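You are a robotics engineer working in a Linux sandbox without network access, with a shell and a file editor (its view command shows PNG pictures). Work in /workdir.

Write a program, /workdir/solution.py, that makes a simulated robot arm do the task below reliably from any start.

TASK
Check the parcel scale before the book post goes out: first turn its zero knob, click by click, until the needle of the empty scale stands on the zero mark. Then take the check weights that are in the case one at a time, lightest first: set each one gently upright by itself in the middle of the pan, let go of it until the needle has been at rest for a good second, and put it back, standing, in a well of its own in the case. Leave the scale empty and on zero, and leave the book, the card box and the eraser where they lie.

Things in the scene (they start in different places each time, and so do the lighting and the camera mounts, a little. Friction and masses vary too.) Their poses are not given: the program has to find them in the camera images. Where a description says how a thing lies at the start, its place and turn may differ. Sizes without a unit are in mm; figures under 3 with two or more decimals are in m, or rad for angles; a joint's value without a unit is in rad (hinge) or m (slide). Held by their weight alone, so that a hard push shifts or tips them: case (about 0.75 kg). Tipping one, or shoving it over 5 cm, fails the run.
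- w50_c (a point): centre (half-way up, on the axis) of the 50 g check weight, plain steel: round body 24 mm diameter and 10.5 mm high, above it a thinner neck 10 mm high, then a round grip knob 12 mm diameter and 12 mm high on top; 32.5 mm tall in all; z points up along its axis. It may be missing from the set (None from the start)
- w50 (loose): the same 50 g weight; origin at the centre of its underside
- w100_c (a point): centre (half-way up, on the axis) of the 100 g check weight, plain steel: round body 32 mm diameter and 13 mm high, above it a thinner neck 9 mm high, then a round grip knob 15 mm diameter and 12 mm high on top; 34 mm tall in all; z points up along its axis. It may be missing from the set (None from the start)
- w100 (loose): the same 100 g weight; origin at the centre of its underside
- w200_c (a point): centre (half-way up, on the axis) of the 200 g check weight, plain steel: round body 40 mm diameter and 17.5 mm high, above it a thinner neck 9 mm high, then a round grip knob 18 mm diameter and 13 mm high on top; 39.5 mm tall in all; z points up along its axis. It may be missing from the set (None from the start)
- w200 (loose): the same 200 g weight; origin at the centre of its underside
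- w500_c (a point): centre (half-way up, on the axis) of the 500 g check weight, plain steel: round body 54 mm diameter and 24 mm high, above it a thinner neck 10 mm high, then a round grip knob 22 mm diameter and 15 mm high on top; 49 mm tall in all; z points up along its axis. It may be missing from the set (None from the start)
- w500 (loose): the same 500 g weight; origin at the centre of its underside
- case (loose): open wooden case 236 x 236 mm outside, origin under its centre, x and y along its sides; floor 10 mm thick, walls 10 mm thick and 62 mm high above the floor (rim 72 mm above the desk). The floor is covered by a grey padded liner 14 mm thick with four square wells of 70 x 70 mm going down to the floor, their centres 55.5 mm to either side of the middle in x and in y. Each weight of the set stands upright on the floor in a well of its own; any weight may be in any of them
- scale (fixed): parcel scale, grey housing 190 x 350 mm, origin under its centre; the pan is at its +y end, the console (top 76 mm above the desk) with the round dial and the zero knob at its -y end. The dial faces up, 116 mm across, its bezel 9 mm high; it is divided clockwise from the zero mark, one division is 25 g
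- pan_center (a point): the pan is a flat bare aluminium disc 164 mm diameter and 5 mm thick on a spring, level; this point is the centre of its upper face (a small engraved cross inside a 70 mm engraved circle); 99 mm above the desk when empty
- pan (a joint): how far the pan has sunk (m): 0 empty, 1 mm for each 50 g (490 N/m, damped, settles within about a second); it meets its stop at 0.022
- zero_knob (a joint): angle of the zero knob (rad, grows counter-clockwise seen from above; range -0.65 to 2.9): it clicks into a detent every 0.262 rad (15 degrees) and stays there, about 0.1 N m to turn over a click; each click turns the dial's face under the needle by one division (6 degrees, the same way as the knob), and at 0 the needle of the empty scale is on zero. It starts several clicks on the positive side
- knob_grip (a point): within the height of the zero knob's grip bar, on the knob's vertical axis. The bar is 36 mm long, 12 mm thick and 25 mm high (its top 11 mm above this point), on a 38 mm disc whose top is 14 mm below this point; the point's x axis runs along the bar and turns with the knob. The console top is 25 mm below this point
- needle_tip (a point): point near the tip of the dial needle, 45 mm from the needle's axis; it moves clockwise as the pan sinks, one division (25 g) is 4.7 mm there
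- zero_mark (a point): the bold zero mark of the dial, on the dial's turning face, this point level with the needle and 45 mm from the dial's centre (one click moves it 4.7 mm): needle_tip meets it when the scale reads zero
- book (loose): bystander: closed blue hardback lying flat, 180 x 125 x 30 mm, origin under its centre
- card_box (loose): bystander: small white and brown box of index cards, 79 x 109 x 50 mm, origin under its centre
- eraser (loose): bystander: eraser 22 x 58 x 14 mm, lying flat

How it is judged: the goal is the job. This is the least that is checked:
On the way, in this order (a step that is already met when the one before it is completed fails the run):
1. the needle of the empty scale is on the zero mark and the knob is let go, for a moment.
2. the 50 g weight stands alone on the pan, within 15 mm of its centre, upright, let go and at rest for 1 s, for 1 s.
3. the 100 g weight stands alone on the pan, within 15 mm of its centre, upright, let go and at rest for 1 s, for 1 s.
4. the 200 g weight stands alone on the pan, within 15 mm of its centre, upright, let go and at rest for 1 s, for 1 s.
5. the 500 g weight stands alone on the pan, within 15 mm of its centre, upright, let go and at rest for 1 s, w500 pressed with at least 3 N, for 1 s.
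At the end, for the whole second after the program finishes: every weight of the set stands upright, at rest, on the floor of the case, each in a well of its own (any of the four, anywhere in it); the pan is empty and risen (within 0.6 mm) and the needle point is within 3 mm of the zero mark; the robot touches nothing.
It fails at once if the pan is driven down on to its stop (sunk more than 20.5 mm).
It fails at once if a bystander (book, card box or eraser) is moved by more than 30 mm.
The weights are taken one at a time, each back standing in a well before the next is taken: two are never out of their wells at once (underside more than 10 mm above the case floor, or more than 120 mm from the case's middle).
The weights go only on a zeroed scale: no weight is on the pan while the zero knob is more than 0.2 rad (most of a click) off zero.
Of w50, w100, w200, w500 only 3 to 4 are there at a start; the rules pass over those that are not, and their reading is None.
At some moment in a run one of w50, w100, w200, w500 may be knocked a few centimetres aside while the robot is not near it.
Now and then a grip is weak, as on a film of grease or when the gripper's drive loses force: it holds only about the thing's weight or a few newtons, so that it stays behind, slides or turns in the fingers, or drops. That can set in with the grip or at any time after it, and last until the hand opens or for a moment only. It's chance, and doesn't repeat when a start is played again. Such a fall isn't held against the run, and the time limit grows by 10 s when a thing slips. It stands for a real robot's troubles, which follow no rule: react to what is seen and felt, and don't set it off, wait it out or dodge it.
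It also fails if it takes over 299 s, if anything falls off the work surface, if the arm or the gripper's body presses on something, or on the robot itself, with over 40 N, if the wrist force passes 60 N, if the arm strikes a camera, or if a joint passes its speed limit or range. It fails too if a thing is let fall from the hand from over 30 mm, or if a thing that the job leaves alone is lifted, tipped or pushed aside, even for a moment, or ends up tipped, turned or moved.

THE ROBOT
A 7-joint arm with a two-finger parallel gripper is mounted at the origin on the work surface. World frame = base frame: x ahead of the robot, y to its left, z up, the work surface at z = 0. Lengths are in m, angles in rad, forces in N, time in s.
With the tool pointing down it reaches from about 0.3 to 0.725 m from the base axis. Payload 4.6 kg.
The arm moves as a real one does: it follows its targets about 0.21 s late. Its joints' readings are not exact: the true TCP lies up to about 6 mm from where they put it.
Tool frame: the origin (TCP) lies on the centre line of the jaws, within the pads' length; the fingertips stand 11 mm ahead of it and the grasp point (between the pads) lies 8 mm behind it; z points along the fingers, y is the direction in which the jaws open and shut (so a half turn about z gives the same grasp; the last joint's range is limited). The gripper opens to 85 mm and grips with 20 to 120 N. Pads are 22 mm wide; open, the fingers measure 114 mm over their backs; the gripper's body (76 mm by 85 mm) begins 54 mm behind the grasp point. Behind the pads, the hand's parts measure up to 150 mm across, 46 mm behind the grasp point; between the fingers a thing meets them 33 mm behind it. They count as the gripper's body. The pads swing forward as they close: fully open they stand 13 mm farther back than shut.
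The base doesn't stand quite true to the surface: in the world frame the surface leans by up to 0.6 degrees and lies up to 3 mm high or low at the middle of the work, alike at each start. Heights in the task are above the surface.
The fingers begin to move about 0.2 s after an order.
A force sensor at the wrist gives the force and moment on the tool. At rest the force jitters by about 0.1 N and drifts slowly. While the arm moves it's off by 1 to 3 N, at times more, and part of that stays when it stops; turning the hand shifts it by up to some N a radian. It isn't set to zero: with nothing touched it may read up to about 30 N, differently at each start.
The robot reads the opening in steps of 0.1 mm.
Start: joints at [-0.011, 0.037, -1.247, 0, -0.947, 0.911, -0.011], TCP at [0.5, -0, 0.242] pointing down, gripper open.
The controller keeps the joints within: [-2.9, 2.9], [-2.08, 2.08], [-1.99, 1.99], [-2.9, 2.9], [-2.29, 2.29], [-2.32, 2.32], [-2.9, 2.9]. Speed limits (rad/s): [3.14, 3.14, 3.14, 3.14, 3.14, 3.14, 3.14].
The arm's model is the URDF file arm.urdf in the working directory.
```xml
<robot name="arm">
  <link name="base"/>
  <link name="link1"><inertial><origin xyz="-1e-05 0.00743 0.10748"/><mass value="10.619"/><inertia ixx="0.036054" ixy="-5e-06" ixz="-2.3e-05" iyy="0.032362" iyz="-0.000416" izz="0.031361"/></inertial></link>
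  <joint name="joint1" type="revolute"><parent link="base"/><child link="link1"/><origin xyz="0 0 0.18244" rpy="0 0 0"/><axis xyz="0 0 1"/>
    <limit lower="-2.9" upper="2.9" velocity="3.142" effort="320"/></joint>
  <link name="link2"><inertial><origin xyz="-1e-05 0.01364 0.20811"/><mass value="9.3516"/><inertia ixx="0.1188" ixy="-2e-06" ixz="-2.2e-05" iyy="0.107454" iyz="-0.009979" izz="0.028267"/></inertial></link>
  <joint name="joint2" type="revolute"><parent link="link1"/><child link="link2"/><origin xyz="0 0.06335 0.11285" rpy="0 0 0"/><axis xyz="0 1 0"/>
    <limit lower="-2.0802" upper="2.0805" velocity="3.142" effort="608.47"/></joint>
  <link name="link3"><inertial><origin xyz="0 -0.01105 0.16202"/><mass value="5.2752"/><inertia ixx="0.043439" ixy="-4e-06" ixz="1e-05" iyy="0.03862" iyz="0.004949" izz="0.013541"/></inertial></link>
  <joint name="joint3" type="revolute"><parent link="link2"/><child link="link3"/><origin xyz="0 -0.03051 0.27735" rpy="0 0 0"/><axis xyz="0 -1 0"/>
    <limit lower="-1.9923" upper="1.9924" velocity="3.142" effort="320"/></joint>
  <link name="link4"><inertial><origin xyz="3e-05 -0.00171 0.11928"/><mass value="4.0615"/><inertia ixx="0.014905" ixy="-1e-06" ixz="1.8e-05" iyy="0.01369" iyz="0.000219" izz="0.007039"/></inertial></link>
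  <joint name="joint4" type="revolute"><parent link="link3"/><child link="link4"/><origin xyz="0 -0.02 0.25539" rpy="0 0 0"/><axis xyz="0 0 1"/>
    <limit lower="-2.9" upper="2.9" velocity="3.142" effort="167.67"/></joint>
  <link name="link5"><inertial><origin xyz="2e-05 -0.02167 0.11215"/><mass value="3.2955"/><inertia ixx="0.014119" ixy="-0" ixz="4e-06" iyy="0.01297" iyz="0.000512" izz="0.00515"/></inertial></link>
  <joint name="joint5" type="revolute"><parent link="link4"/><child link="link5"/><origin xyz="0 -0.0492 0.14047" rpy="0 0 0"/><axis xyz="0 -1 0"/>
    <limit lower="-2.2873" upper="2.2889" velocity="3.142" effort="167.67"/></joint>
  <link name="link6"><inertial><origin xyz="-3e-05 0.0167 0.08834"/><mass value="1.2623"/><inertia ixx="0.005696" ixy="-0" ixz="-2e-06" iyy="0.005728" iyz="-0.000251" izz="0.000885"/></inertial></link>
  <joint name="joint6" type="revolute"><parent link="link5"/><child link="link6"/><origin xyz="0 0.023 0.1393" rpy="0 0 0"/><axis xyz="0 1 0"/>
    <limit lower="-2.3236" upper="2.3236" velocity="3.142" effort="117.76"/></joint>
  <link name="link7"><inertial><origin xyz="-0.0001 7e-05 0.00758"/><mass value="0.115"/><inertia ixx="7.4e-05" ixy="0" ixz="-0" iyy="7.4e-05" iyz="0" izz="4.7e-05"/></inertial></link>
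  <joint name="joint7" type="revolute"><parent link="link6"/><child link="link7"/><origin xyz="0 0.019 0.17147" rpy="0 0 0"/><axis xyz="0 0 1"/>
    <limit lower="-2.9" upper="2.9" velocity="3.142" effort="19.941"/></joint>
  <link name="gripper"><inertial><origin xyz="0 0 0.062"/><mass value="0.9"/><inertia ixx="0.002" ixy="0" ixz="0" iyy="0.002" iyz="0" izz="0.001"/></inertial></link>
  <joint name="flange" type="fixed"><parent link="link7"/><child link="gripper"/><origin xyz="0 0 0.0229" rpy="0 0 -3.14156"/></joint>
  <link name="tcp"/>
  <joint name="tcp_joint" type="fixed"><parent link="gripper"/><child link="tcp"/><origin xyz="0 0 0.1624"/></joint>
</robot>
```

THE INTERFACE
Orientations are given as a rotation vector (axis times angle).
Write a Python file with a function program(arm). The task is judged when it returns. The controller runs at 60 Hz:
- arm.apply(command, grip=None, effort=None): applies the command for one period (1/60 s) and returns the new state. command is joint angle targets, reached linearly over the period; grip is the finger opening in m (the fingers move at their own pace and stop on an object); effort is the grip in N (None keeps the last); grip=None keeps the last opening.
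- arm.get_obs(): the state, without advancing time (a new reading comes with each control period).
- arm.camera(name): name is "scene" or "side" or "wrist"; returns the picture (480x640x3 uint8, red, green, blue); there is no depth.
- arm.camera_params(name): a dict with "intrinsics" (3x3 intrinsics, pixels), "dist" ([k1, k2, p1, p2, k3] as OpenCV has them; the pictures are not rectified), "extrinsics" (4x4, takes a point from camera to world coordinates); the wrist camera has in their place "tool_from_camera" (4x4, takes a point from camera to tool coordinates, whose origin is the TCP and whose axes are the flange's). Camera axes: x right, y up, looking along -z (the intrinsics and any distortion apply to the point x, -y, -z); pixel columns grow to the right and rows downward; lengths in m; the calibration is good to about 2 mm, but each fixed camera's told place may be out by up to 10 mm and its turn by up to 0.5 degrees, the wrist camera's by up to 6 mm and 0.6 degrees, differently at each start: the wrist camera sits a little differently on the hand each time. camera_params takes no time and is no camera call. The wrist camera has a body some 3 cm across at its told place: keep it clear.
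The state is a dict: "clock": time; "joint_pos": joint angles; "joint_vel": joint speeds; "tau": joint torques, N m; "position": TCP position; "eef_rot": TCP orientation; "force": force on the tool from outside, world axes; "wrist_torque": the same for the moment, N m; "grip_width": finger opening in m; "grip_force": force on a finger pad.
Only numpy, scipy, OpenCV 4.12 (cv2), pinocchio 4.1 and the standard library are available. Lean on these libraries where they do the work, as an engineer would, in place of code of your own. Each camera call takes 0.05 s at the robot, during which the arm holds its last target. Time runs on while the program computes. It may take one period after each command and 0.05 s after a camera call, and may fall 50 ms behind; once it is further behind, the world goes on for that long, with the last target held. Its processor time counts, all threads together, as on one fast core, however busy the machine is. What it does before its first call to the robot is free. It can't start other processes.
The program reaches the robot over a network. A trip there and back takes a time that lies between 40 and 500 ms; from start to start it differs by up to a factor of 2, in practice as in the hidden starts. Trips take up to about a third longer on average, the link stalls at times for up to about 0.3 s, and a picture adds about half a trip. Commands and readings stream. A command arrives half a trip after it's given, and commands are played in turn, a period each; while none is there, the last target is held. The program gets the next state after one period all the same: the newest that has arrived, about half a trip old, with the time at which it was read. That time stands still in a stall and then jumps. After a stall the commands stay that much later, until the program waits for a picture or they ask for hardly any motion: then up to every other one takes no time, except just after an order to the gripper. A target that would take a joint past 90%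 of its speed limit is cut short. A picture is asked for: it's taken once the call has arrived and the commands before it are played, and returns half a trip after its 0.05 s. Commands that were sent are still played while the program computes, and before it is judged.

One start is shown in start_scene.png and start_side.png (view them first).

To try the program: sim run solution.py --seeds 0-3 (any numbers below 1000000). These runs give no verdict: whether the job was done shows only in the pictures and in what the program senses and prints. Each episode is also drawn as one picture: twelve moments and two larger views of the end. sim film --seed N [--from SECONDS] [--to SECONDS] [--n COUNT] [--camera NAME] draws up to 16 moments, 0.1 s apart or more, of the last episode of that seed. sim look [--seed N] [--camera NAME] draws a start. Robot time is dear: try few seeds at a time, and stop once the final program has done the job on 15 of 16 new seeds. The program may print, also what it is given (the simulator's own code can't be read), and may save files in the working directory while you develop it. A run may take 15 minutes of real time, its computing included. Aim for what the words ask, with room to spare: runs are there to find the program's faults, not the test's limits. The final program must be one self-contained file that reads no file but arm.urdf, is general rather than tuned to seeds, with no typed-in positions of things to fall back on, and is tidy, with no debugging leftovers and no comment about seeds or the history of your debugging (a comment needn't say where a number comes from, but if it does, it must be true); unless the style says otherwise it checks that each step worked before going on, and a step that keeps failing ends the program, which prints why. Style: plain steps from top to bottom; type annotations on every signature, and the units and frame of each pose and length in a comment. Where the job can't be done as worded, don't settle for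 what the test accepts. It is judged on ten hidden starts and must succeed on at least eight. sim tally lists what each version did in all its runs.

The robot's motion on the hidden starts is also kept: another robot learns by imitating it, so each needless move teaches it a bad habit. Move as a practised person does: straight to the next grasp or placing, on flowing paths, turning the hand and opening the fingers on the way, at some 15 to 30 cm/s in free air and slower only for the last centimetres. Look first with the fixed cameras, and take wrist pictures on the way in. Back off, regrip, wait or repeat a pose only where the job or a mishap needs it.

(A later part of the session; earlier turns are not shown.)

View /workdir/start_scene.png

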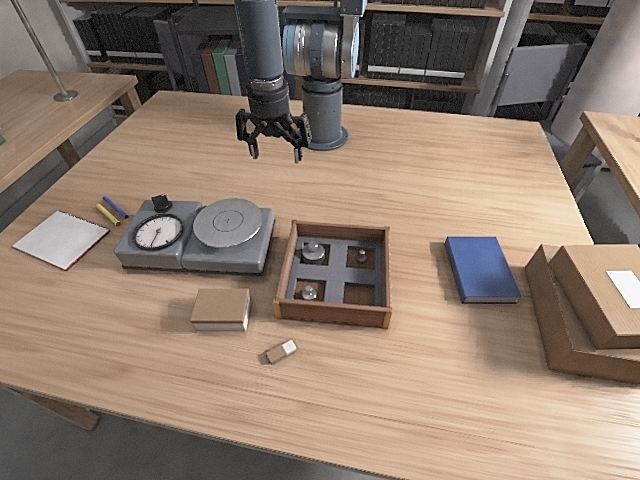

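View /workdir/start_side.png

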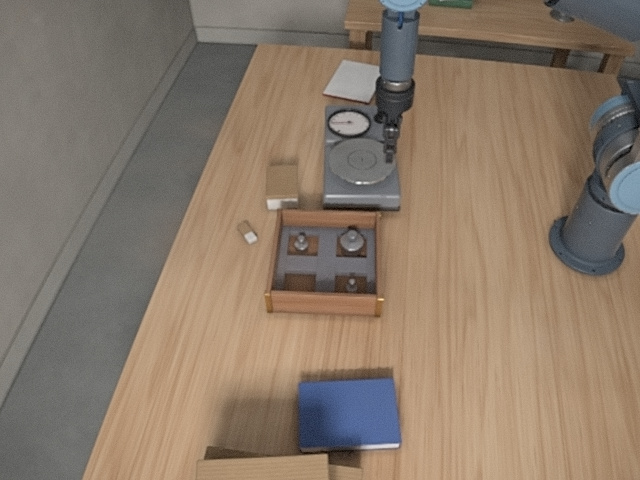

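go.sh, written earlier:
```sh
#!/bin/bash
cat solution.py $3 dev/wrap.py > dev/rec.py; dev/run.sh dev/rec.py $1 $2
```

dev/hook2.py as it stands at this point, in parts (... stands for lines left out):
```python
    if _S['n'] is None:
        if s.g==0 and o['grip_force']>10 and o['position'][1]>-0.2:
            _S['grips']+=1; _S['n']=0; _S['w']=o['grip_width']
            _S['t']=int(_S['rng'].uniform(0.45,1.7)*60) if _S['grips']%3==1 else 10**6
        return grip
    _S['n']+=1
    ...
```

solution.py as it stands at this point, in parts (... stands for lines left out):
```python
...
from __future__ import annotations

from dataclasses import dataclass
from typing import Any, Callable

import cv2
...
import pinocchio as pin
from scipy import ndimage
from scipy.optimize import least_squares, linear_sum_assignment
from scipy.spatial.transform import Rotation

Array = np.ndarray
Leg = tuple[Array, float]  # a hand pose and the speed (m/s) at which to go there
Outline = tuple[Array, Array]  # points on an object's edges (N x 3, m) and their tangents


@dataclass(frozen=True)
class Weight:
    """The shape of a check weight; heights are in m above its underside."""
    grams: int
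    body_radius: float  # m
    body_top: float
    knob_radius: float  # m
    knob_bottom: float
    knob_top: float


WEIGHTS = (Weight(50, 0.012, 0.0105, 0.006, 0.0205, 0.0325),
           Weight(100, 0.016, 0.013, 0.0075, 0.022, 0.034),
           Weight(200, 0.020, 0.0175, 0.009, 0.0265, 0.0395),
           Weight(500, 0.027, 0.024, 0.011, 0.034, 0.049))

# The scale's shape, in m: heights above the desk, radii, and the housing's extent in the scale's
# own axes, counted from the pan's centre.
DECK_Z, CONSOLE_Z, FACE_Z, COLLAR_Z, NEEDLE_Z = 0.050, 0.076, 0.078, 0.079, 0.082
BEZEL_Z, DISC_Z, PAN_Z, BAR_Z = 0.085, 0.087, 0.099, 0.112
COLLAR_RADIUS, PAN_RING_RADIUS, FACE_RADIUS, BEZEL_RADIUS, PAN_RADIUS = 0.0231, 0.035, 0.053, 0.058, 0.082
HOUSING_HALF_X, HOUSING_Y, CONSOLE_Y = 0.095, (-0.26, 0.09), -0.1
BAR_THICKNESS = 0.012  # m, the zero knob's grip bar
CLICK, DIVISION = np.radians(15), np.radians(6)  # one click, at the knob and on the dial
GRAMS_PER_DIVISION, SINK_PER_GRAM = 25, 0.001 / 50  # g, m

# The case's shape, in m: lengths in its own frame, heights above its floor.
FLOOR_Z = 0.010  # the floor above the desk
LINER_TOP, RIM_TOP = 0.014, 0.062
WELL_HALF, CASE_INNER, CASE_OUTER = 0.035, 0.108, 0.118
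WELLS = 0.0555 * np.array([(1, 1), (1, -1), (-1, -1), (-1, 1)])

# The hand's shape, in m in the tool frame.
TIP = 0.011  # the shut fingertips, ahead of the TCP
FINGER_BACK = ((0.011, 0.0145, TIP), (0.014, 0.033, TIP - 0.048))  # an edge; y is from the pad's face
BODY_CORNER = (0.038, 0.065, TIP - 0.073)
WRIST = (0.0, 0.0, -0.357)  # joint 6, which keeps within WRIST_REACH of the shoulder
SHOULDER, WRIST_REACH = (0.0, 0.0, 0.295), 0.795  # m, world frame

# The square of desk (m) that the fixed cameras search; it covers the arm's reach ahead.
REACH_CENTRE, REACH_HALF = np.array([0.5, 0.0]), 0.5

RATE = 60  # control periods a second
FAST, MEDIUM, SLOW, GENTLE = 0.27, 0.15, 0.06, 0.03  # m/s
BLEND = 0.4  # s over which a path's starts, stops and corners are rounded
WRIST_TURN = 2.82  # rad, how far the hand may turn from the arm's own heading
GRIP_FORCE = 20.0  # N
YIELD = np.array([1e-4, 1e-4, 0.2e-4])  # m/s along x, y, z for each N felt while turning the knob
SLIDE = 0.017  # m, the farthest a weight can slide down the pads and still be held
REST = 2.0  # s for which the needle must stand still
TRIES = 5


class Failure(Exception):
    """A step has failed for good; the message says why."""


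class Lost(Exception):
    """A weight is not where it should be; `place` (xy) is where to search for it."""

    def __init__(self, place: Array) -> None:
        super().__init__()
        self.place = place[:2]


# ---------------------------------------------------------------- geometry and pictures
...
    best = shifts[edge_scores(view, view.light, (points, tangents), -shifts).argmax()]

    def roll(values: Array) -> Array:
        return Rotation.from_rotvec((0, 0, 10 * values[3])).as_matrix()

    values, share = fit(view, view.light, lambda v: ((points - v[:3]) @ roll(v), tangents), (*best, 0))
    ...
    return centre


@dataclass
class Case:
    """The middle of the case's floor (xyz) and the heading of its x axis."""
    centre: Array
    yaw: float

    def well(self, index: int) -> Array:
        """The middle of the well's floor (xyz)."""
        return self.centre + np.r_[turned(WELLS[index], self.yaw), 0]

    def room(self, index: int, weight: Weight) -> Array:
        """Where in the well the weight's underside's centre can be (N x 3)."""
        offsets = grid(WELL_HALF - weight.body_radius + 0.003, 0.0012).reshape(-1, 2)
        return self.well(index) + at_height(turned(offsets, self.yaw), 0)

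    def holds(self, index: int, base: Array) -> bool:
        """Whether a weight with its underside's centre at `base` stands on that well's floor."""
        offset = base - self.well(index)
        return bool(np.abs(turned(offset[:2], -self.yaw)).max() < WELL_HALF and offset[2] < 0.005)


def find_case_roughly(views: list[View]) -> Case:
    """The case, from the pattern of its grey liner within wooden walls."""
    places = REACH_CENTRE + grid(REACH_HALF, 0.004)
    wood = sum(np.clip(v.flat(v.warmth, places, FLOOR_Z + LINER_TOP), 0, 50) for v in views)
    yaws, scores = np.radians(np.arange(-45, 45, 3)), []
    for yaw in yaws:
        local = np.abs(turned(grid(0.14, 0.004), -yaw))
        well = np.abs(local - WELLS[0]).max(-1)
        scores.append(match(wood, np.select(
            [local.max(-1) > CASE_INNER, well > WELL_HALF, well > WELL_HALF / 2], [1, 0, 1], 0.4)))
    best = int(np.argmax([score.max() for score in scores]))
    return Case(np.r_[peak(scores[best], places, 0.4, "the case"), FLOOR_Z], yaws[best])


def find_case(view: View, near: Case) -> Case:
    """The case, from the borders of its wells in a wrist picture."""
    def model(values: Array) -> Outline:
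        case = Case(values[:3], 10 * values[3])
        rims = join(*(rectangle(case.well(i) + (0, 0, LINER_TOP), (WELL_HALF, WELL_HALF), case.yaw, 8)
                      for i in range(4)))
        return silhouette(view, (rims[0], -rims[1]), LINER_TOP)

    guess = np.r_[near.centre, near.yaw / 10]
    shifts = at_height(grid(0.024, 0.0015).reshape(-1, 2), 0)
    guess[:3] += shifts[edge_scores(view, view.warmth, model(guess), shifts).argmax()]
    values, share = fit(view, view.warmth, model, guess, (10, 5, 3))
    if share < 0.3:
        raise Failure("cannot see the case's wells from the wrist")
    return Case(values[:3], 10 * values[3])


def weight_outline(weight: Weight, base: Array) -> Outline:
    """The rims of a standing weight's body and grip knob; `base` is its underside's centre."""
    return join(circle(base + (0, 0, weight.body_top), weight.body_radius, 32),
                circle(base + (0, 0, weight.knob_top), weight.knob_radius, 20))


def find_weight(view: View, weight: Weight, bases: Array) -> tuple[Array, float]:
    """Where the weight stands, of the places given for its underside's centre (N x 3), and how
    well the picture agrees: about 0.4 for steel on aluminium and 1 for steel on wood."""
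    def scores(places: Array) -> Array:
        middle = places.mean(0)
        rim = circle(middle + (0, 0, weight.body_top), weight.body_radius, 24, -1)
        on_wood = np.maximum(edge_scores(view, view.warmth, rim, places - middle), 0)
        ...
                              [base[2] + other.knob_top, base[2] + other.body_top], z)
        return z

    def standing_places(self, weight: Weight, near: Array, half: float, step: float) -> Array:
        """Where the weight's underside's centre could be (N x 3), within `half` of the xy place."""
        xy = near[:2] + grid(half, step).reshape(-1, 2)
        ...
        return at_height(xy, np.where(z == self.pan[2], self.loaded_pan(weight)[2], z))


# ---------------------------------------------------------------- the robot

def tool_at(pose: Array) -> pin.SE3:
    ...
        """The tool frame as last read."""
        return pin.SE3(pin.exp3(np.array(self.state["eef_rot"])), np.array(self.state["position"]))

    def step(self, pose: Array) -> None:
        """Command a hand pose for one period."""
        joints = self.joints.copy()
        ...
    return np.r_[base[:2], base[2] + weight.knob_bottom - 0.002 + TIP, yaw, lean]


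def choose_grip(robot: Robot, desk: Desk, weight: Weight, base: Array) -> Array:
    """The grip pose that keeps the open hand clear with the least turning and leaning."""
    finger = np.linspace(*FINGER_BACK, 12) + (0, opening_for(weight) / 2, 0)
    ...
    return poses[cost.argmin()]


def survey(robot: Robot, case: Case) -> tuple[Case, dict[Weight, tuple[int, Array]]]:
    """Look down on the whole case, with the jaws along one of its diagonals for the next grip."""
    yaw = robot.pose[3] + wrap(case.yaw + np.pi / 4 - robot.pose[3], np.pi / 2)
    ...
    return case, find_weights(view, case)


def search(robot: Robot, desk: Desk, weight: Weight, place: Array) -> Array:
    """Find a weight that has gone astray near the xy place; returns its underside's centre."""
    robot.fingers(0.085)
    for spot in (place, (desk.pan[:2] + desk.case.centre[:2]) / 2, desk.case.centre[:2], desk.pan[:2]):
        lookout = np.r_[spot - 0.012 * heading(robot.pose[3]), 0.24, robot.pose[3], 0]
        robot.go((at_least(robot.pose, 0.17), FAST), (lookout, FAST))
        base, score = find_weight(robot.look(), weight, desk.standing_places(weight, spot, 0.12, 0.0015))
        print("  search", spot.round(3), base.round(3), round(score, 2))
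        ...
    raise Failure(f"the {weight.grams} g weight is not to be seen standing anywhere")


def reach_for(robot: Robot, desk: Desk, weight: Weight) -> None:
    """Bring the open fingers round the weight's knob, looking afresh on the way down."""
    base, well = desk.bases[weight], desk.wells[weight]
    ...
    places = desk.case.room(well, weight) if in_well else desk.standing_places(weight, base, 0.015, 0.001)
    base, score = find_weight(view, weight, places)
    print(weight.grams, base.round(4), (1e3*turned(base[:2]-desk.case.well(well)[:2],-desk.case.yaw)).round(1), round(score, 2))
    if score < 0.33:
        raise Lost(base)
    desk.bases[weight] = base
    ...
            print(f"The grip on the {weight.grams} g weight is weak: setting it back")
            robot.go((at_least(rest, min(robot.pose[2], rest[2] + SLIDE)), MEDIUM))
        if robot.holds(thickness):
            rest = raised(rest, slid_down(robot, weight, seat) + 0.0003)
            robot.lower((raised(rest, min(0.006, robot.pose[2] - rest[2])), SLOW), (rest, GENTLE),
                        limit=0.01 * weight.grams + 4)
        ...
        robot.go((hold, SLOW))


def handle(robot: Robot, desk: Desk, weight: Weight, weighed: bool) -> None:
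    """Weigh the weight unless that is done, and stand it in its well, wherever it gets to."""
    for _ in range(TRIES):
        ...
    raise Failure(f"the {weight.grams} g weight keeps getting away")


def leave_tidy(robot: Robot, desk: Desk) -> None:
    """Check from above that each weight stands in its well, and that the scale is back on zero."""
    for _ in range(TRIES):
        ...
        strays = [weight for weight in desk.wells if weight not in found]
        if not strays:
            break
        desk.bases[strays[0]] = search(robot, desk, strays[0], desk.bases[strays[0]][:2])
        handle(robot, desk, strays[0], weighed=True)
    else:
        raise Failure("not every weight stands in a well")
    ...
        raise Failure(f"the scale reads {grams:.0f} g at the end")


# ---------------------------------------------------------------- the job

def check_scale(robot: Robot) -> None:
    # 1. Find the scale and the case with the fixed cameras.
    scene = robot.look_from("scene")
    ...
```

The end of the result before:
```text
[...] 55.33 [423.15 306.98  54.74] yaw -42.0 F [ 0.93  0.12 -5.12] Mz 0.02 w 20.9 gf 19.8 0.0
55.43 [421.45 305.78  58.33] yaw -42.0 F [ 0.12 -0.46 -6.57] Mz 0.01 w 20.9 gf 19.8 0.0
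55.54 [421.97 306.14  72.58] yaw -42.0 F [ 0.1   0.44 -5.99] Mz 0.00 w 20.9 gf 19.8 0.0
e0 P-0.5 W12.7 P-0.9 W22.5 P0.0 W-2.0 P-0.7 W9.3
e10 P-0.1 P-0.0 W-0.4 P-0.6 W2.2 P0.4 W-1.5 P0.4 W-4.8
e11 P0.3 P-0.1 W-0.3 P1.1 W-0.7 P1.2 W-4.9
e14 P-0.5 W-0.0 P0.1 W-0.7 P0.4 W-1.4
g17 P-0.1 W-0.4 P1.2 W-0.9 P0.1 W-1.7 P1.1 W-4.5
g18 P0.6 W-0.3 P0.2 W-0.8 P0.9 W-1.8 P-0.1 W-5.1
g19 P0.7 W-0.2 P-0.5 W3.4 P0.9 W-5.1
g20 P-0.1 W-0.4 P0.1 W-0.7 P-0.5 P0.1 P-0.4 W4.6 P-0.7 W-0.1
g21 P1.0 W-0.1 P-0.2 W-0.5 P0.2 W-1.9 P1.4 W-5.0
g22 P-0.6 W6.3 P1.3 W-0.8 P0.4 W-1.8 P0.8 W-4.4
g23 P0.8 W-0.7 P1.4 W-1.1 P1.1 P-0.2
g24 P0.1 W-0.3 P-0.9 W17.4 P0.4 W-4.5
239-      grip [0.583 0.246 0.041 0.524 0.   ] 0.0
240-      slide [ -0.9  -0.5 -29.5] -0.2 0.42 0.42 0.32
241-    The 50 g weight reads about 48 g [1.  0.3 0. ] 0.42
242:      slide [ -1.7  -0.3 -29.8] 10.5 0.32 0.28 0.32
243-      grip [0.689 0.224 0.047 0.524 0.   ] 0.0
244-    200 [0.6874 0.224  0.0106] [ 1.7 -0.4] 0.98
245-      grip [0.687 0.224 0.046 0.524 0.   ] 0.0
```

```bash
cd /workdir; python3 - <<'E'
s=open('solution.py').read()
def rep(a,b,n=1):
    global s
    assert s.count(a)>=1,a
    s=s.replace(a,b)
def between(a,b,t):
    global s
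    i=s.index(a);j=s.index(b,i); s=s[:i]+t+s[j:]
rep('''FINGER_BACK = ((0.011, 0.0145, TIP), (0.014, 0.033, TIP - 0.048))  # an edge; y is from the pad's face
BODY_CORNER = (0.038, 0.065, TIP - 0.073)
WRIST = (0.0, 0.0, -0.357)  # joint 6, which keeps within WRIST_REACH of the shoulder
SHOULDER, WRIST_REACH = (0.0, 0.0, 0.295), 0.795  # m, world frame
''','''FINGER = np.vstack([np.linspace((0.011, 0.0, TIP), (0.011, 0.008, TIP), 3),  # y from the pad's face
                    np.linspace((0.011, 0.0145, TIP - 0.007), (0.014, 0.033, TIP - 0.048), 10)])
BODY_CORNER = (0.038, 0.065, TIP - 0.073)
''')
rep("TRIES = 5","""# A fallen weight is stood up on the pan, with the hand turned from the first lean to the second,
# at a heading (from the arm's own) at which the wrist can do that.
RIGHTING_LEANS, RIGHTING_YAW = np.radians((-15, 75)), -1.0
TRIES = 5""")
# --- perception of a lying weight
rep('''@dataclass
class Desk:''','''@dataclass
class Lying:
    """A weight on its side: its body's centre (xyz), and the heading and the rise of its axis."""
    centre: Array
    yaw: float
    pitch: float

    def axis(self) -> Array:
        """The unit vector from the body to the knob."""
        return np.r_[np.cos(self.pitch) * heading(self.yaw), np.sin(self.pitch)]

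    def point(self, weight: Weight, height: Any) -> Array:
        """The point of the axis (xyz) at `height` (m) from the underside."""
        return self.centre + np.multiply.outer(height - weight.body_top / 2, self.axis())

    def outline(self, view: View, weight: Weight) -> Outline:
        """The flanks and the near halves of the rims of the body and the knob."""
        side = np.cross(self.axis(), view.eye - self.centre)
        side /= np.linalg.norm(side)
        near, parts = np.cross(side, self.axis()), []
        for radius, ends, count in ((weight.body_radius, (0.0, weight.body_top), 8),
                                    (weight.knob_radius, (weight.knob_bottom, weight.knob_top), 5)):
            middle = self.point(weight, np.linspace(ends[0] + 0.0015, ends[1] - 0.0015, 5))
            parts += [(middle + sign * radius * side, np.tile(self.axis(), (5, 1))) for sign in (1, -1)]
            arc = heading(np.linspace(-1.2, 1.2, count))
            parts += [(self.point(weight, end) + radius * arc @ (near, side), arc @ (side, -near))
                      for end in ends]
        return join(*parts)


def find_lying(view: View, weight: Weight, supports: Array) -> tuple[Lying, float]:
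    """How the weight lies with its body on one of the places (N x 3), and how well that fits."""
    def best(centres: Array, yaws: Array, pitches: Array) -> tuple[Lying, float]:
        middle, found = centres.mean(0), []
        for yaw, pitch in product(yaws, pitches):
            outline = Lying(middle, yaw, pitch).outline(view, weight)
            scores = edge_scores(view, view.colour, outline, centres - middle, 3.0)
            found.append((Lying(centres[scores.argmax()], yaw, pitch), float(scores.max())))
        return max(found, key=lambda item: item[1])

    rough, _ = best(supports + (0, 0, weight.body_radius), np.radians(np.arange(-180, 180, 12)),
                    np.radians((-15, 0, 15)))
    return best(rough.centre + at_height(grid(0.002, 0.0005).reshape(-1, 2), 0),
                rough.yaw + np.radians(np.arange(-9, 10, 3)), rough.pitch + np.radians((-7, 0, 7)))


def glints(view: View, weight: Weight, supports: Array) -> list[tuple[Array, float]]:
    """The three places (of N x 3) above which edges of all directions crowd most, as they do
    on shiny steel, each with the strength of that."""
    shade = 60 * np.log(view.light + 15)
    slope = np.stack([cv2.Sobel(shade, -1, 1, 0), cv2.Sobel(shade, -1, 0, 1)]) / 8
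    gx, gy = slope / np.sqrt(1 + (slope ** 2).sum(0) / 36)
    xx, xy, yy = (cv2.GaussianBlur(term, (0, 0), 4) for term in (gx * gx, gx * gy, gy * gy))
    crowding = cv2.GaussianBlur((xx + yy) / 2 - np.hypot((xx - yy) / 2, xy), (0, 0), 8)
    pixels = view.project(supports + (0, 0, weight.body_radius))
    strength, found = sample(crowding, pixels[:, None].swapaxes(0, 1))[0] * in_picture(pixels), []
    for _ in range(3):
        found.append((supports[strength.argmax()], float(strength.max())))
        strength = strength * (np.linalg.norm(pixels - pixels[strength.argmax()], axis=1) > 35)
    return found


@dataclass
class Desk:'''.replace("pixels[:, None].swapaxes(0, 1)","pixels[None]"))
rep("from typing","from itertools import product\nfrom typing")
rep("from scipy.spatial.transform import Rotation\n","")
rep("Rotation.from_rotvec((0, 0, 10 * values[3])).as_matrix()","pin.rpy.rpyToMatrix(0, 0, 10 * values[3])")
between("    def standing_places","# ---------------------------------------------------------------- the robot",'''    def on_pan(self, places: Array) -> Array:
        return np.linalg.norm(places[..., :2] - self.pan[:2], axis=-1) < PAN_RADIUS

    def supports(self, weight: Weight, near: Array, half: float, step: float) -> Array:
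        """The places (N x 3) that could bear the weight, within `half` of the xy place."""
        xy = near[:2] + grid(half, step).reshape(-1, 2)
        across = np.abs(turned(xy - self.case.centre[:2], -self.case.yaw)).max(-1)
        free = (across < CASE_INNER - 0.006) | (across > CASE_OUTER + 0.006)
        for other, base in self.bases.items():
            if other != weight:
                free &= np.linalg.norm(xy - base[:2], axis=1) > other.body_radius + 0.01
        xy = xy[free]
        places = at_height(xy, np.where(self.on_pan(xy), self.loaded_pan(weight)[2], self.height(xy, weight)))
        beside = np.linalg.norm(xy - self.pan[:2], axis=1) > PAN_RADIUS - 0.012
        under_pan = at_height(xy[self.on_pan(xy) & beside], self.pan[2] - PAN_Z + DECK_Z)
        return np.concatenate([places, under_pan])


''')
s=s.replace("standing_places","supports")
# --- IK with a reach test
between("    def step(self","    def path(",'''    def solve(self, pose: Array, joints: Array) -> Array | None:
        """The joint angles for a hand pose close to that of `joints`; None if out of reach."""
        for _ in range(4):
            jacobian = pin.computeFrameJacobian(self.model, self.data, joints, self.tcp, pin.LOCAL)
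            pin.framesForwardKinematics(self.model, self.data, joints)
            error = pin.log6(self.data.oMf[self.tcp].actInv(tool_at(pose))).vector
            joints = joints + np.linalg.solve(np.vstack([jacobian, self.posture]),
                                              np.r_[error, -self.posture @ joints])
        within = (np.abs(joints) < self.model.upperPositionLimit - 0.015).all() and joints[2] < -0.15
        return joints if within and np.linalg.norm(error) < 1e-4 else None

    def can_reach(self, *poses: Array) -> bool:
        """Whether the hand can pass straight from one of the poses to the next."""
        joints = self.joints
        for start, end in zip((self.pose, *poses), poses):
            for pose in np.linspace(start, end, 20):
                if (joints := self.solve(pose, joints)) is None:
                    return False
        return True

    def step(self, pose: Array) -> None:
        """Command a hand pose for one period."""
        joints = self.solve(pose, self.joints)
        if joints is None:
            raise Failure(f"the hand pose {pose.round(3)} is out of reach")
        self.pose, self.joints = pose, joints
        self.state = self.arm.apply(joints)

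''')
between("def choose_grip","def survey",'''def clearest(robot: Robot, desk: Desk, weight: Weight, grips: list[tuple[Array, float, float]]) -> int:
    """Which of the grips (hand pose, opening, cost) within reach is best, given the room that
    the open hand has there."""
    costs = []
    for pose, opening, cost in grips:
        half = np.vstack([FINGER + (0, opening / 2, 0), BODY_CORNER])
        hand = np.concatenate([half * (x, y, 1) for x in (1, 0, -1) for y in (1, -1)])
        costs.append(hand @ tool_at(pose).rotation.T + pose[:3])
    points, costs = np.array(costs), np.array([cost for _, _, cost in grips])
    for margin, penalty in ((0.0, 20), (0.002, 5), (0.004, 2)):  # m of room on every side
        around = points[:, :, None, :2] + margin * heading(desk.case.yaw + np.arange(4) * np.pi / 2)
        sunk = (desk.height(around, weight).max(-1) - points[..., 2]).max(-1)
        costs += penalty * (sunk > 0) * (1 + 50 * sunk)
    for index in costs.argsort():
        if robot.can_reach(raised(grips[index][0], 0.1), grips[index][0]):
            print("  grip", grips[index][0].round(3), costs[index].round(2))
            return int(index)
    raise Failure(f"the {weight.grams} g weight is out of reach")


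def choose_grip(robot: Robot, desk: Desk, weight: Weight, base: Array) -> Array:
    """The grip pose that keeps the open hand clear with the least turning and leaning."""
    turns = [turn for turn in np.radians(np.arange(-180, 181, 15)) if abs(robot.pose[3] + turn) < 1.9]
    grips = [(grip_pose(weight, base, robot.pose[3] + turn, lean), opening_for(weight),
              abs(turn) + 2 * abs(lean)) for turn in turns for lean in np.radians((0, 10, -10, 20, -20))]
    return grips[clearest(robot, desk, weight, grips)][0]


''')
between("def search(","def reach_for","")
rep("if score < 0.33:","if score < (0.55 if in_well else 0.28):")
rep("slid_down(robot, weight, seat) + 0.0003)","slid_down(robot, weight, seat) + (0.0003 if desk.on_pan(rest) else 0.0008))")
between("def handle(","def leave_tidy",'''# ---------------------------------------------------------------- after a slip

def look_down(robot: Robot, place: Array, z: float) -> View:
    """A wrist picture from the height z above the xy place, with the fingers out of the way."""
    lookout = np.r_[place[:2] - 0.012 * heading(robot.pose[3]), z, np.clip(robot.pose[3], -1.9, 1.9), 0]
    robot.fingers(0.085)
    robot.go((at_least(robot.pose, 0.16), FAST), (lookout, FAST))
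    return robot.look()


def make_out(view: View, desk: Desk, weight: Weight, near: Array) -> tuple[Array | Lying, float]:
    """The weight near that support (xyz), as its underside's centre if it stands and as Lying if
    not, and how well that fits."""
    places = desk.supports(weight, near, weight.body_radius + 0.008, weight.body_radius / 9)
    places = places[np.abs(places[:, 2] - near[2]) < 0.02]
    base, stands = find_weight(view, weight, places)
    lying, lies = find_lying(view, weight, places)
    stands -= 0.2 * (base[2] < desk.case.centre[2] + 0.005)  # wood lends any steel on it that much
    print("   make_out", near.round(3), base.round(3), round(stands, 2), lying, round(lies, 2))
    return (base, stands) if stands > lies else (lying, lies)


def search(robot: Robot, desk: Desk, weight: Weight, place: Array) -> Array | Lying:
    """Find a weight that has gone astray near the xy place."""
    view = look_down(robot, place, 0.24)
    if read_at_rest(robot, desk, 0.0) > weight.grams / 2:
        if not desk.on_pan(place):
            view = look_down(robot, desk.pan, 0.24)
        places = desk.supports(weight, desk.pan, PAN_RADIUS, 0.0015)
        places = places[places[:, 2] > desk.pan[2] - 0.02]
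        spots = [find_weight(view, weight, places)[0]] + [spot for spot, _ in glints(view, weight, places)]
        return max((make_out(view, desk, weight, spot) for spot in spots), key=lambda item: item[1])[0]
    best, most = place, 0.0
    for lookout in (None, desk.case.centre, (desk.pan + desk.case.centre) / 2, desk.pan + (0, 0.05, 0)):
        view = view if lookout is None else look_down(robot, lookout, 0.24)
        places = desk.supports(weight, robot.pose, 0.14, 0.0017)
        places = places[places[:, 2] < desk.pan[2] - 0.012]
        base, score = find_weight(view, weight, places)
        if score > 0.65:
            return base
        for spot, strength in glints(view, weight, places):
            evidence = strength * make_out(view, desk, weight, spot)[1]
            print("   evidence", round(strength, 2), round(evidence, 2))
            if evidence > most:
                best, most = spot, evidence
        if most > 1.5:
            break
    if most < 0.9:
        raise Failure(f"the {weight.grams} g weight is not to be seen")
    return make_out(look_down(robot, best, max(best[2] + 0.12, 0.15)), desk, weight, best)[0]


def grip_lying(weight: Weight, lying: Lying, point: Array, yaw: float, lean: float) -> Array:
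    """The hand pose whose fingers pass through `point` (xyz) and end just above the support."""
    tip_z = lying.centre[2] - weight.body_radius + 0.003 + FINGER[0, 0] * abs(np.sin(lean))
    tip_z = max(tip_z, point[2] - 0.009)
    ahead = np.r_[np.sin(lean) * heading(yaw), -np.cos(lean)]
    return np.r_[point + ((point[2] - tip_z) / np.cos(lean) - TIP) * ahead, yaw, lean]


def pick_lying(robot: Robot, hold: Array, opening: float) -> bool:
    """Go down to the hand pose and shut the fingers. True if they hold something."""
    robot.fingers(opening)
    robot.go((at_least(raised(hold, 0.07), 0.14), FAST))
    robot.lower((raised(hold, 0.04), MEDIUM), (hold, GENTLE), limit=6)
    robot.settle()
    robot.grasp(0.01)
    return robot.state["grip_width"] > 0.008


def lay_on_pan(robot: Robot, desk: Desk, weight: Weight, lying: Lying, yaw: float) -> None:
    """Lift a fallen weight, by its sides or its ends, and lay it on the pan at the heading `yaw`."""
    grips = []
    for quarter, lean, slip in product(range(4), np.radians((0, 12, -12, 24, -24)), (0, 0.004, -0.004)):
        by_ends, turn = quarter % 2, wrap(lying.yaw + quarter * np.pi / 2)
        point = lying.point(weight, (weight.knob_top if by_ends else weight.body_top) / 2)
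        opening = (weight.knob_top + 0.003 if by_ends else 2 * weight.body_radius) + 0.009
        grips.append((grip_lying(weight, lying, point + np.r_[slip * heading(turn), 0], turn, lean), opening,
                      0.2 * abs(turn - robot.pose[3]) + abs(lean) + 100 * abs(slip) + by_ends))
    hold, opening, _ = grips[clearest(robot, desk, weight, grips)]
    if pick_lying(robot, hold, opening):
        rest = np.r_[desk.loaded_pan(weight) + (0, 0, robot.pose[2] - lying.centre[2] + weight.body_radius),
                     wrap(hold[3] - lying.yaw + yaw), hold[4]]
        thickness, z = robot.state["grip_width"], rest[2] + 0.04
        if robot.go((raised(robot.pose, 0.01), SLOW), (at_least(robot.pose, z), MEDIUM),
                    (at_least(rest, z), MEDIUM), stop=lambda: robot.state["grip_width"] < thickness / 3):
            robot.lower((raised(rest, 0.012), SLOW), (rest, GENTLE), limit=0.01 * weight.grams + 2)
    robot.release(opening)


def stand_up(robot: Robot, desk: Desk, weight: Weight, lying: Lying, yaw: float) -> None:
    """Take a weight that lies on the pan by its sides, swing the hand over to the heading `yaw`
    until the knob is on top, and set the weight down."""
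    opening, height = 2 * weight.body_radius + 0.016, 0.014  # m; the pads' middle from the underside
    hold = grip_lying(weight, lying, lying.point(weight, height), wrap(lying.yaw), RIGHTING_LEANS[0])
    if not pick_lying(robot, hold, opening) or not robot.holds(2 * weight.body_radius):
        robot.release(opening)
        return
    rest = np.r_[0, 0, 0, yaw, RIGHTING_LEANS[1]]
    base = tool_at(rest).act(tool_at(robot.pose).actInv(lying.point(weight, 0.0)))
    tilt = np.pi / 2 - lying.pitch - np.ptp(RIGHTING_LEANS)
    rest[:3] = desk.loaded_pan(weight) - base + np.r_[-0.02 * heading(yaw), weight.body_radius * abs(np.sin(tilt))]
    if robot.go((raised(robot.pose, 0.04), SLOW), (np.r_[rest[:2], rest[2] + 0.045, yaw, 0], MEDIUM),
                (raised(rest, 0.04), MEDIUM), stop=lambda: not robot.holds(2 * weight.body_radius)):
        robot.lower((raised(rest, 0.01), SLOW), (rest, GENTLE), limit=0.01 * weight.grams + 3)
    robot.settle()
    robot.release(min(opening + 0.012, 0.085))
    robot.wait(0.3)
    robot.go((raised(robot.pose, 0.075), MEDIUM))


def recover(robot: Robot, desk: Desk, weight: Weight, place: Array) -> None:
    """Find a weight that has gone astray near the xy place, and see to it that it stands."""
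    print(f"The {weight.grams} g weight has gone astray: searching for it")
    yaw = np.arctan2(desk.pan[1], desk.pan[0]) + RIGHTING_YAW
    for _ in range(TRIES + 1):
        found = search(robot, desk, weight, place)
        if not isinstance(found, Lying):
            desk.bases[weight] = found
            return
        print(f"The {weight.grams} g weight lies on its side")
        if np.linalg.norm(found.centre[:2] - desk.pan[:2]) < 0.055 and abs(wrap(found.yaw)) < 2:
            stand_up(robot, desk, weight, found, yaw)
        else:
            lay_on_pan(robot, desk, weight, found, yaw)
        place = robot.state["position"]
    raise Failure(f"the {weight.grams} g weight cannot be stood up")


# ---------------------------------------------------------------- the job

def handle(robot: Robot, desk: Desk, weight: Weight, weighed: bool) -> None:
    """Weigh the weight unless that is done, and stand it in its well, wherever it gets to."""
    for _ in range(TRIES):
        try:
            reach_for(robot, desk, weight)
            if not weighed:
                weigh(robot, desk, weight)
                weighed = True
            move_weight(robot, desk, weight, desk.case.well(desk.wells[weight]))
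            return
        except Lost as lost:
            recover(robot, desk, weight, lost.place)
            if weighed and desk.case.holds(desk.wells[weight], desk.bases[weight]):
                return
    raise Failure(f"the {weight.grams} g weight keeps getting away")


''')
rep("        desk.bases[strays[0]] = search(robot, desk, strays[0], desk.bases[strays[0]][:2])\n","        recover(robot, desk, strays[0], desk.bases[strays[0]])\n")
rep("""# ---------------------------------------------------------------- the job

def check_scale""","def check_scale")
open('solution.py','w').write(s)
h=open('dev/hook2.py').read().replace("_S['grips']%3==1","_S['grips']==1")
open('dev/hook2.py','w').write(h)
E
dev/go.sh 12,13,15,16 f dev/hook2.py | grep -v -E "slide|reads|\[\[|give|Turning|drawn|printed| off "
```

```text
seed 12: ran (62.43 s, 1.29 s of it while the program computed)
  peaks (forces smoothed over 0.04 s; joint_speed as a share of its limit): {'wrist_N': 14.23, 'joint_speed': 0.6}
      grip [0.647 0.247 0.039 0.628 0.   ] 0.0
    50 [0.6461 0.2465 0.0107] [-0.  -1.2] 0.89
      grip [0.646 0.246 0.04  0.628 0.   ] 0.0
    DROP 15.8
    The 50 g weight has gone astray: searching for it
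      grip [ 0.675  0.204  0.054 -0.157  0.   ] 0.79
    50 [0.6741 0.2044 0.0247] [ 34.  -38.6] 0.73
      grip [ 0.674  0.204  0.054 -0.157  0.   ] 0.0
      grip [ 0.543  0.268  0.045 -0.942  0.   ] 0.79
    200 [0.5417 0.2679 0.01  ] [3.3 3.8] 0.99
      grip [ 0.542  0.268  0.046 -0.942  0.   ] 0.0
      grip [ 0.526  0.16   0.053 -0.942  0.   ] 0.0
    500 [0.5261 0.1583 0.0109] [3.6 4.6] 0.83
      grip [ 0.526  0.158  0.054 -0.942  0.   ] 0.0
    Done: the scale is empty and on zero, and the weights are back in the case
seed 13: ran (99.17 s, 7.54 s of it while the program computed)
  peaks (forces smoothed over 0.04 s; joint_speed as a share of its limit): {'wrist_N': 51.57, 'joint_speed': 0.59}
      grip [0.417 0.33  0.039 0.471 0.   ] 0.0
    50 [0.4145 0.3302 0.0104] [1.5 7. ] 0.79
      grip [0.415 0.33  0.04  0.733 0.   ] 0.26
    DROP 16.6
    The 50 g weight has gone astray: searching for it
       make_out [0.545 0.275 0.01 ] [0.532 0.264 0.01 ] 0.07 Lying(centre=array([0.5358751 , 0.26820263, 0.02240362]), yaw=np.float64(1.2042771838760873), pitch=np.float64(-0.3839724354387525)) 0.41
       evidence 2.86 1.17
       make_out [0.555 0.303 0.01 ] [0.548 0.3   0.01 ] -0.02 Lying(centre=array([0.54574177, 0.28056929, 0.02240362]), yaw=np.float64(-1.9896753472735356), pitch=np.float64(0.3839724354387525)) 0.3
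       evidence 2.62 0.78
       make_out [0.462 0.258 0.024] [0.46  0.253 0.024] 0.48 Lying(centre=array([0.45624177, 0.24786929, 0.03640362]), yaw=np.float64(-2.1467549799530254), pitch=np.float64(-0.3839724354387525)) 0.45
       evidence 2.41 1.16
       make_out [0.546 0.277 0.01 ] [0.531 0.267 0.01 ] 0.08 Lying(centre=array([0.52999285, 0.2658581 , 0.02240362]), yaw=np.float64(0.9948376736367678), pitch=np.float64(-0.3839724354387525)) 0.33
       evidence 2.95 0.96
       make_out [0.558 0.308 0.01 ] [0.547 0.304 0.01 ] 0.02 Lying(centre=array([0.54772619, 0.30229143, 0.02240362]), yaw=np.float64(2.9321531433504737), pitch=np.float64(0.2617993877991494)) 0.3
       evidence 2.74 0.83
       make_out [0.541 0.253 0.01 ] [0.531 0.268 0.01 ] 0.08 Lying(centre=array([0.53022619, 0.2655581 , 0.02240362]), yaw=np.float64(0.9948376736367678), pitch=np.float64(-0.3839724354387525)) 0.32
       evidence 2.45 0.79
       make_out [0.455 0.159 0.01 ] [0.458 0.147 0.024] 0.2 Lying(centre=array([0.47079688, 0.14386071, 0.03640362]), yaw=np.float64(2.7750735106709836), pitch=np.float64(-0.3839724354387525)) 0.32
       evidence 2.43 0.78
       make_out [0.378 0.19  0.01 ] [0.395 0.191 0.01 ] -0.01 Lying(centre=array([0.36096355, 0.17612738, 0.03640362]), yaw=np.float64(-0.20943951023931956), pitch=np.float64(0.3839724354387525)) 0.31
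       evidence 2.26 0.7
       make_out [0.468 0.219 0.01 ] [0.454 0.222 0.024] 0.2 Lying(centre=array([0.46056355, 0.23686071, 0.03640362]), yaw=np.float64(1.361356816555577), pitch=np.float64(-0.3839724354387525)) 0.28
       evidence 2.19 0.62
       make_out [ 0.627 -0.177  0.053] [ 0.641 -0.178  0.053] 0.19 Lying(centre=array([ 0.63726757, -0.17923667,  0.06454579]), yaw=np.float64(-1.5184364492350668), pitch=np.float64(0.3839724354387525)) 0.26
       evidence 1.79 0.47
       make_out [ 0.736 -0.094  0.   ] [ 0.756 -0.109  0.   ] -0.05 Lying(centre=array([ 0.74106757, -0.08160334,  0.01240362]), yaw=np.float64(-1.6755160819145565), pitch=np.float64(0.0)) 0.26
       evidence 1.72 0.44
       make_out [ 0.457 -0.024  0.   ] [ 0.457 -0.041  0.   ] -0.04 Lying(centre=array([ 0.43960091, -0.01640334,  0.01240362]), yaw=np.float64(-1.413716694115407), pitch=np.float64(0.0)) 0.24
       evidence 1.71 0.41
       make_out [0.545 0.275 0.01 ] [0.532 0.268 0.01 ] 0.06 Lying(centre=array([0.53120843, 0.25886929, 0.02240362]), yaw=np.float64(1.2566370614359172), pitch=np.float64(-0.13962634015954634)) 0.31
    The 50 g weight lies on its side
      grip [ 0.54   0.268  0.026 -0.314 -0.209] 44.69
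       make_out [0.457 0.247 0.024] [0.459 0.253 0.024] 0.54 Lying(centre=array([0.45541951, 0.24818278, 0.03640362]), yaw=np.float64(-2.146754979953025), pitch=np.float64(-0.3839724354387525)) 0.34
       evidence 3.01 1.62
       make_out [0.469 0.403 0.   ] [0.484 0.392 0.   ] 0.07 Lying(centre=array([0.48381951, 0.38958278, 0.01240362]), yaw=np.float64(2.9845130209103035), pitch=np.float64(-0.13962634015954634)) 0.4
       evidence 2.38 0.96
       make_out [0.588 0.347 0.   ] [0.574 0.353 0.   ] -0.05 Lying(centre=array([0.56898617, 0.34914944, 0.01240362]), yaw=np.float64(-1.9373154697137058), pitch=np.float64(-0.2617993877991494)) 0.26
       evidence 2.16 0.57
       make_out [0.457 0.247 0.024] [0.458 0.253 0.024] 0.56 Lying(centre=array([0.45591951, 0.24701611, 0.03640362]), yaw=np.float64(-2.199114857512855), pitch=np.float64(-0.3839724354387525)) 0.44
      grip [ 0.458  0.253  0.054 -0.314  0.   ] 0.0
    50 [0.4576 0.2529 0.0244] [ 65.6 -53.9] 0.58
      grip [ 0.458  0.253  0.054 -0.314  0.   ] 0.0
      grip [ 0.378  0.216  0.041 -0.314  0.   ] 0.0
    100 [0.3758 0.2156 0.01  ] [-2.  -2.8] 0.93
      grip [ 0.376  0.216  0.041 -0.314  0.   ] 0.0
      grip [ 0.518  0.296  0.045 -0.314  0.   ] 0.0
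    200 [0.5143 0.2949 0.0091] [-3.   3.3] 0.92
      grip [ 0.514  0.295  0.045 -0.314  0.   ] 0.0
      grip [ 0.485  0.181  0.053 -0.314  0.   ] 0.0
    500 [0.4838 0.1802 0.0096] [ 0.7 -4.6] 0.78
      grip [ 0.484  0.18   0.053 -0.314  0.175] 0.35
    Done: the scale is empty and on zero, and the weights are back in the case
seed 15: ran (77.6 s, 3.08 s of it while the program computed)
  peaks (forces smoothed over 0.04 s; joint_speed as a share of its limit): {'wrist_N': 19.35, 'joint_speed': 0.52}
      grip [ 0.493  0.179  0.04  -0.89   0.   ] 0.0
    50 [0.4928 0.1759 0.0108] [-1.5 -3.4] 0.87
      grip [ 0.493  0.176  0.04  -0.89   0.   ] 0.0
    DROP 16.0
    The 50 g weight has gone astray: searching for it
       make_out [ 0.591 -0.067  0.102] [ 0.591 -0.067  0.102] 0.45 Lying(centre=array([ 0.58737307, -0.07107368,  0.11367182]), yaw=np.float64(-0.20943951023931956), pitch=np.float64(0.0)) 0.34
       make_out [ 0.604 -0.082  0.102] [ 0.591 -0.068  0.102] 0.45 Lying(centre=array([ 0.5874564 , -0.07090701,  0.11367182]), yaw=np.float64(-0.20943951023931956), pitch=np.float64(0.0)) 0.33
       make_out [ 0.595 -0.065  0.102] [ 0.591 -0.068  0.102] 0.45 Lying(centre=array([ 0.59078973, -0.06790701,  0.11367182]), yaw=np.float64(-1.832595714594046), pitch=np.float64(0.3839724354387525)) 0.26
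       make_out [ 0.577 -0.07   0.102] [ 0.591 -0.067  0.102] 0.45 Lying(centre=array([ 0.5869564 , -0.07090701,  0.11367182]), yaw=np.float64(-0.20943951023931956), pitch=np.float64(0.0)) 0.33
      grip [ 0.591 -0.067  0.131 -0.89   0.   ] 0.0
    50 [ 0.591  -0.0673  0.1017] [ 119.9 -235.9] 0.45
      grip [ 0.591 -0.067  0.131 -0.89   0.   ] 0.0
      grip [ 0.504  0.296  0.042 -0.89   0.   ] 0.0
    100 [0.5028 0.2952 0.0098] [-2.1  4.6] 0.91
      grip [ 0.503  0.295  0.041 -0.89   0.   ] 0.0
      grip [ 0.389  0.197  0.046 -0.89   0.   ] 0.0
    200 [0.3998 0.1827 0.011 ] [15.  -5.3] 0.79
      grip [ 0.4    0.183  0.047 -0.89   0.   ] 0.0
      grip [ 0.396  0.307  0.054 -0.89   0.   ] 0.0
    500 [0.3953 0.3051 0.01  ] [0.3 4.6] 0.76
      grip [ 0.395  0.305  0.053 -0.89   0.   ] 0.0
    Done: the scale is empty and on zero, and the weights are back in the case
seed 16: stopped at 131.97 s: the program stopped with an error, or used up its computing time (131.97 s, 12.0 s of it while the program computed)
  peaks (forces smoothed over 0.04 s; joint_speed as a share of its limit): {'wrist_N': 20.89, 'joint_speed': 0.6}
    Traceback (most recent call last):
      File "/workdir/dev/rec.py", line 1151, in program
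        n=_tm.time_ns(); print('id',n); _pk.dump({'log':r.log,'pics':r.pics},open(f'dev/tmp_{n}.pkl','wb'))
                                        ~~~~~~~~^^^^^^^^^^^^^^^^^^^^^^^^^^^^^^^^^^^^^^^^^^^^^^^^^^^^^^^^^^^
    OSError: [Errno 27] File too large
      grip [ 0.626  0.304  0.04  -0.576  0.   ] 0.0
    50 [0.6254 0.3033 0.0119] [ 5.3 -2.3] 0.8
      grip [ 0.625  0.303  0.041 -0.576  0.   ] 0.0
    DROP 15.6
    The 50 g weight has gone astray: searching for it
       make_out [0.556 0.244 0.026] [0.57  0.236 0.026] 0.37 Lying(centre=array([0.57141933, 0.23489131, 0.03785602]), yaw=np.float64(2.722713633111154), pitch=np.float64(-0.2617993877991494)) 0.32
       evidence 3.68 1.38
       make_out [0.718 0.142 0.002] [0.72  0.132 0.002] -0.08 Lying(centre=array([0.72341933, 0.15139131, 0.01385602]), yaw=np.float64(-2.9321531433504737), pitch=np.float64(0.3839724354387525)) 0.27
       evidence 2.36 0.65
       make_out [0.582 0.332 0.012] [0.571 0.328 0.026] 0.18 Lying(centre=array([0.59191933, 0.33229131, 0.02385602]), yaw=np.float64(-1.0995574287564276), pitch=np.float64(-0.3839724354387525)) 0.26
       evidence 2.19 0.57
       make_out [0.558 0.243 0.026] [0.571 0.236 0.026] 0.34 Lying(centre=array([0.56940756, 0.23544416, 0.03785602]), yaw=np.float64(2.827433388230814), pitch=np.float64(-0.13962634015954634)) 0.32
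       evidence 3.24 1.11
       make_out [0.606 0.22  0.012] [0.613 0.213 0.012] 0.01 Lying(centre=array([0.61667423, 0.22097749, 0.02385602]), yaw=np.float64(-1.2566370614359172), pitch=np.float64(0.0)) 0.26
       evidence 2.04 0.53
       make_out [0.645 0.342 0.012] [0.637 0.323 0.012] -0.02 Lying(centre=array([0.6389409 , 0.32787749, 0.02385602]), yaw=np.float64(1.0471975511965976), pitch=np.float64(-0.3839724354387525)) 0.28
       evidence 2.04 0.57
       make_out [0.678 0.174 0.012] [0.689 0.176 0.026] 0.23 Lying(centre=array([0.68397467, 0.17647108, 0.03785602]), yaw=np.float64(0.20943951023931956), pitch=np.float64(0.2617993877991494)) 0.25
       evidence 2.98 0.75
       make_out [0.467 0.111 0.002] [0.463 0.09  0.002] -0.06 Lying(centre=array([0.46600801, 0.09623775, 0.01385602]), yaw=np.float64(2.0420352248333655), pitch=np.float64(-0.3839724354387525)) 0.27
       evidence 2.87 0.77
       make_out [0.61  0.213 0.012] [0.616 0.229 0.026] 0.18 Lying(centre=array([0.61430801, 0.21407108, 0.02385602]), yaw=np.float64(-1.5184364492350668), pitch=np.float64(0.13962634015954634)) 0.3
       evidence 2.35 0.71
       make_out [0.546 0.096 0.002] [0.557 0.081 0.002] -0.07 Lying(centre=array([0.55294178, 0.07683134, 0.01385602]), yaw=np.float64(-1.413716694115407), pitch=np.float64(0.3839724354387525)) 0.22
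       evidence 1.79 0.39
       make_out [0.5   0.094 0.002] [0.52  0.074 0.002] -0.07 Lying(centre=array([0.48670845, 0.07596468, 0.01385602]), yaw=np.float64(2.0420352248333655), pitch=np.float64(-0.3839724354387525)) 0.23
       evidence 1.27 0.29
       make_out [0.652 0.089 0.002] [0.639 0.1   0.002] -0.0 Lying(centre=array([0.67167512, 0.09819801, 0.01385602]), yaw=np.float64(-1.6755160819145565), pitch=np.float64(0.3839724354387525)) 0.26
       evidence 0.95 0.25
       make_out [0.556 0.244 0.026] [0.569 0.235 0.026] 0.27 Lying(centre=array([0.568586  , 0.23572464, 0.03785602]), yaw=np.float64(-0.4188790204786391), pitch=np.float64(0.13962634015954634)) 0.29
    The 50 g weight lies on its side
      grip [ 0.569  0.236  0.04  -0.419  0.   ] 0.03
       make_out [ 0.577 -0.096  0.1  ] [ 0.577 -0.096  0.1  ] 0.3 Lying(centre=array([ 0.58548916, -0.07993766,  0.11240087]), yaw=np.float64(-1.4660765716752369), pitch=np.float64(0.3839724354387525)) 0.35
       make_out [ 0.582 -0.087  0.1  ] [ 0.578 -0.095  0.1  ] 0.29 Lying(centre=array([ 0.5790725 , -0.07760433,  0.11240087]), yaw=np.float64(-1.2042771838760873), pitch=np.float64(0.0)) 0.32
       make_out [ 0.663 -0.102  0.1  ] [ 0.655 -0.112  0.1  ] 0.2 Lying(centre=array([ 0.65240583, -0.09193766,  0.11240087]), yaw=np.float64(-3.0368728984701336), pitch=np.float64(0.3839724354387525)) 0.27
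       make_out [ 0.576 -0.105  0.1  ] [ 0.582 -0.097  0.1  ] 0.25 Lying(centre=array([ 0.5855725 , -0.10077099,  0.11240087]), yaw=np.float64(1.9373154697137058), pitch=np.float64(-0.2617993877991494)) 0.35
    The 50 g weight lies on its side
       make_out [ 0.562 -0.076  0.1  ] [ 0.562 -0.076  0.1  ] 0.3 Lying(centre=array([ 0.5623225 , -0.07627099,  0.11240087]), yaw=np.float64(-1.6755160819145565), pitch=np.float64(0.2617993877991494)) 0.31
       make_out [ 0.587 -0.1    0.1  ] [ 0.604 -0.084  0.1  ] 0.19 Lying(centre=array([ 0.56723916, -0.10343766,  0.11240087]), yaw=np.float64(1.7802358370342162), pitch=np.float64(0.12217304763960307)) 0.26
       make_out [ 0.566 -0.076  0.1  ] [ 0.562 -0.077  0.1  ] 0.29 Lying(centre=array([ 0.56573916, -0.05977099,  0.11240087]), yaw=np.float64(-2.0943951023931953), pitch=np.float64(-0.2617993877991494)) 0.31
       make_out [ 0.572 -0.058  0.1  ] [ 0.562 -0.076  0.1  ] 0.3 Lying(centre=array([ 0.56290583, -0.07710433,  0.11240087]), yaw=np.float64(-1.6755160819145565), pitch=np.float64(0.3839724354387525)) 0.31
    The 50 g weight lies on its side
      grip [ 0.566 -0.06   0.114 -2.094  0.   ] 0.18
       make_out [ 0.589 -0.118  0.1  ] [ 0.589 -0.118  0.1  ] 0.24 Lying(centre=array([ 0.59198916, -0.11827099,  0.11240087]), yaw=np.float64(-2.356194490192345), pitch=np.float64(0.3839724354387525)) 0.32
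       make_out [ 0.594 -0.112  0.1  ] [ 0.592 -0.116  0.1  ] 0.25 Lying(centre=array([ 0.5955725 , -0.11977099,  0.11240087]), yaw=np.float64(1.9896753472735356), pitch=np.float64(0.2617993877991494)) 0.32
       make_out [ 0.585 -0.096  0.1  ] [ 0.565 -0.102  0.1  ] 0.23 Lying(centre=array([ 0.56973916, -0.08577099,  0.11240087]), yaw=np.float64(-0.7853981633974484), pitch=np.float64(-0.12217304763960307)) 0.33
       make_out [ 0.663 -0.102  0.1  ] [ 0.654 -0.099  0.1  ] 0.21 Lying(centre=array([ 0.65523916, -0.09643766,  0.11240087]), yaw=np.float64(-3.141592653589793), pitch=np.float64(0.2617993877991494)) 0.26
    The 50 g weight lies on its side
       make_out [ 0.578 -0.08   0.1  ] [ 0.578 -0.08   0.1  ] 0.4 Lying(centre=array([ 0.57498916, -0.09943766,  0.11240087]), yaw=np.float64(1.5184364492350668), pitch=np.float64(0.0)) 0.31
       make_out [ 0.585 -0.099  0.1  ] [ 0.579 -0.08   0.1  ] 0.41 Lying(centre=array([ 0.5745725 , -0.09977099,  0.11240087]), yaw=np.float64(1.5184364492350668), pitch=np.float64(0.0)) 0.32
       make_out [ 0.584 -0.078  0.1  ] [ 0.578 -0.08   0.1  ] 0.41 Lying(centre=array([ 0.57490583, -0.08360433,  0.11240087]), yaw=np.float64(2.879793265790644), pitch=np.float64(-0.2617993877991494)) 0.26
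       make_out [ 0.566 -0.081  0.1  ] [ 0.578 -0.08   0.1  ] 0.4 Lying(centre=array([ 0.57473916, -0.09993766,  0.11240087]), yaw=np.float64(1.5184364492350668), pitch=np.float64(0.0)) 0.33
      grip [ 0.579 -0.08   0.13  -1.17   0.   ] 0.0
    50 [ 0.5758 -0.0906  0.1004] [-125.1 -377.3] 0.29
      grip [ 0.576 -0.091  0.13  -1.17   0.   ] 0.0
      grip [ 0.53   0.176  0.042 -0.646  0.   ] 0.52
    100 [0.5287 0.175  0.0113] [-5.7  3.8] 0.9
      grip [ 0.529  0.175  0.042 -0.646  0.   ] 0.0
      grip [ 0.508  0.282  0.046 -0.646  0.   ] 0.0
    200 [0.5069 0.2828 0.011 ] [-3.9  2.3] 0.85
      grip [ 0.507  0.283  0.046 -0.646  0.   ] 0.0
      grip [ 0.646  0.193  0.054 -0.646  0.   ] 0.0
    500 [0.646  0.192  0.0108] [ 2.3 -4.3] 0.87
      grip [ 0.646  0.192  0.054 -0.646  0.   ] 0.0
    Done: the scale is empty and on zero, and the weights are back in the case
4 run
```

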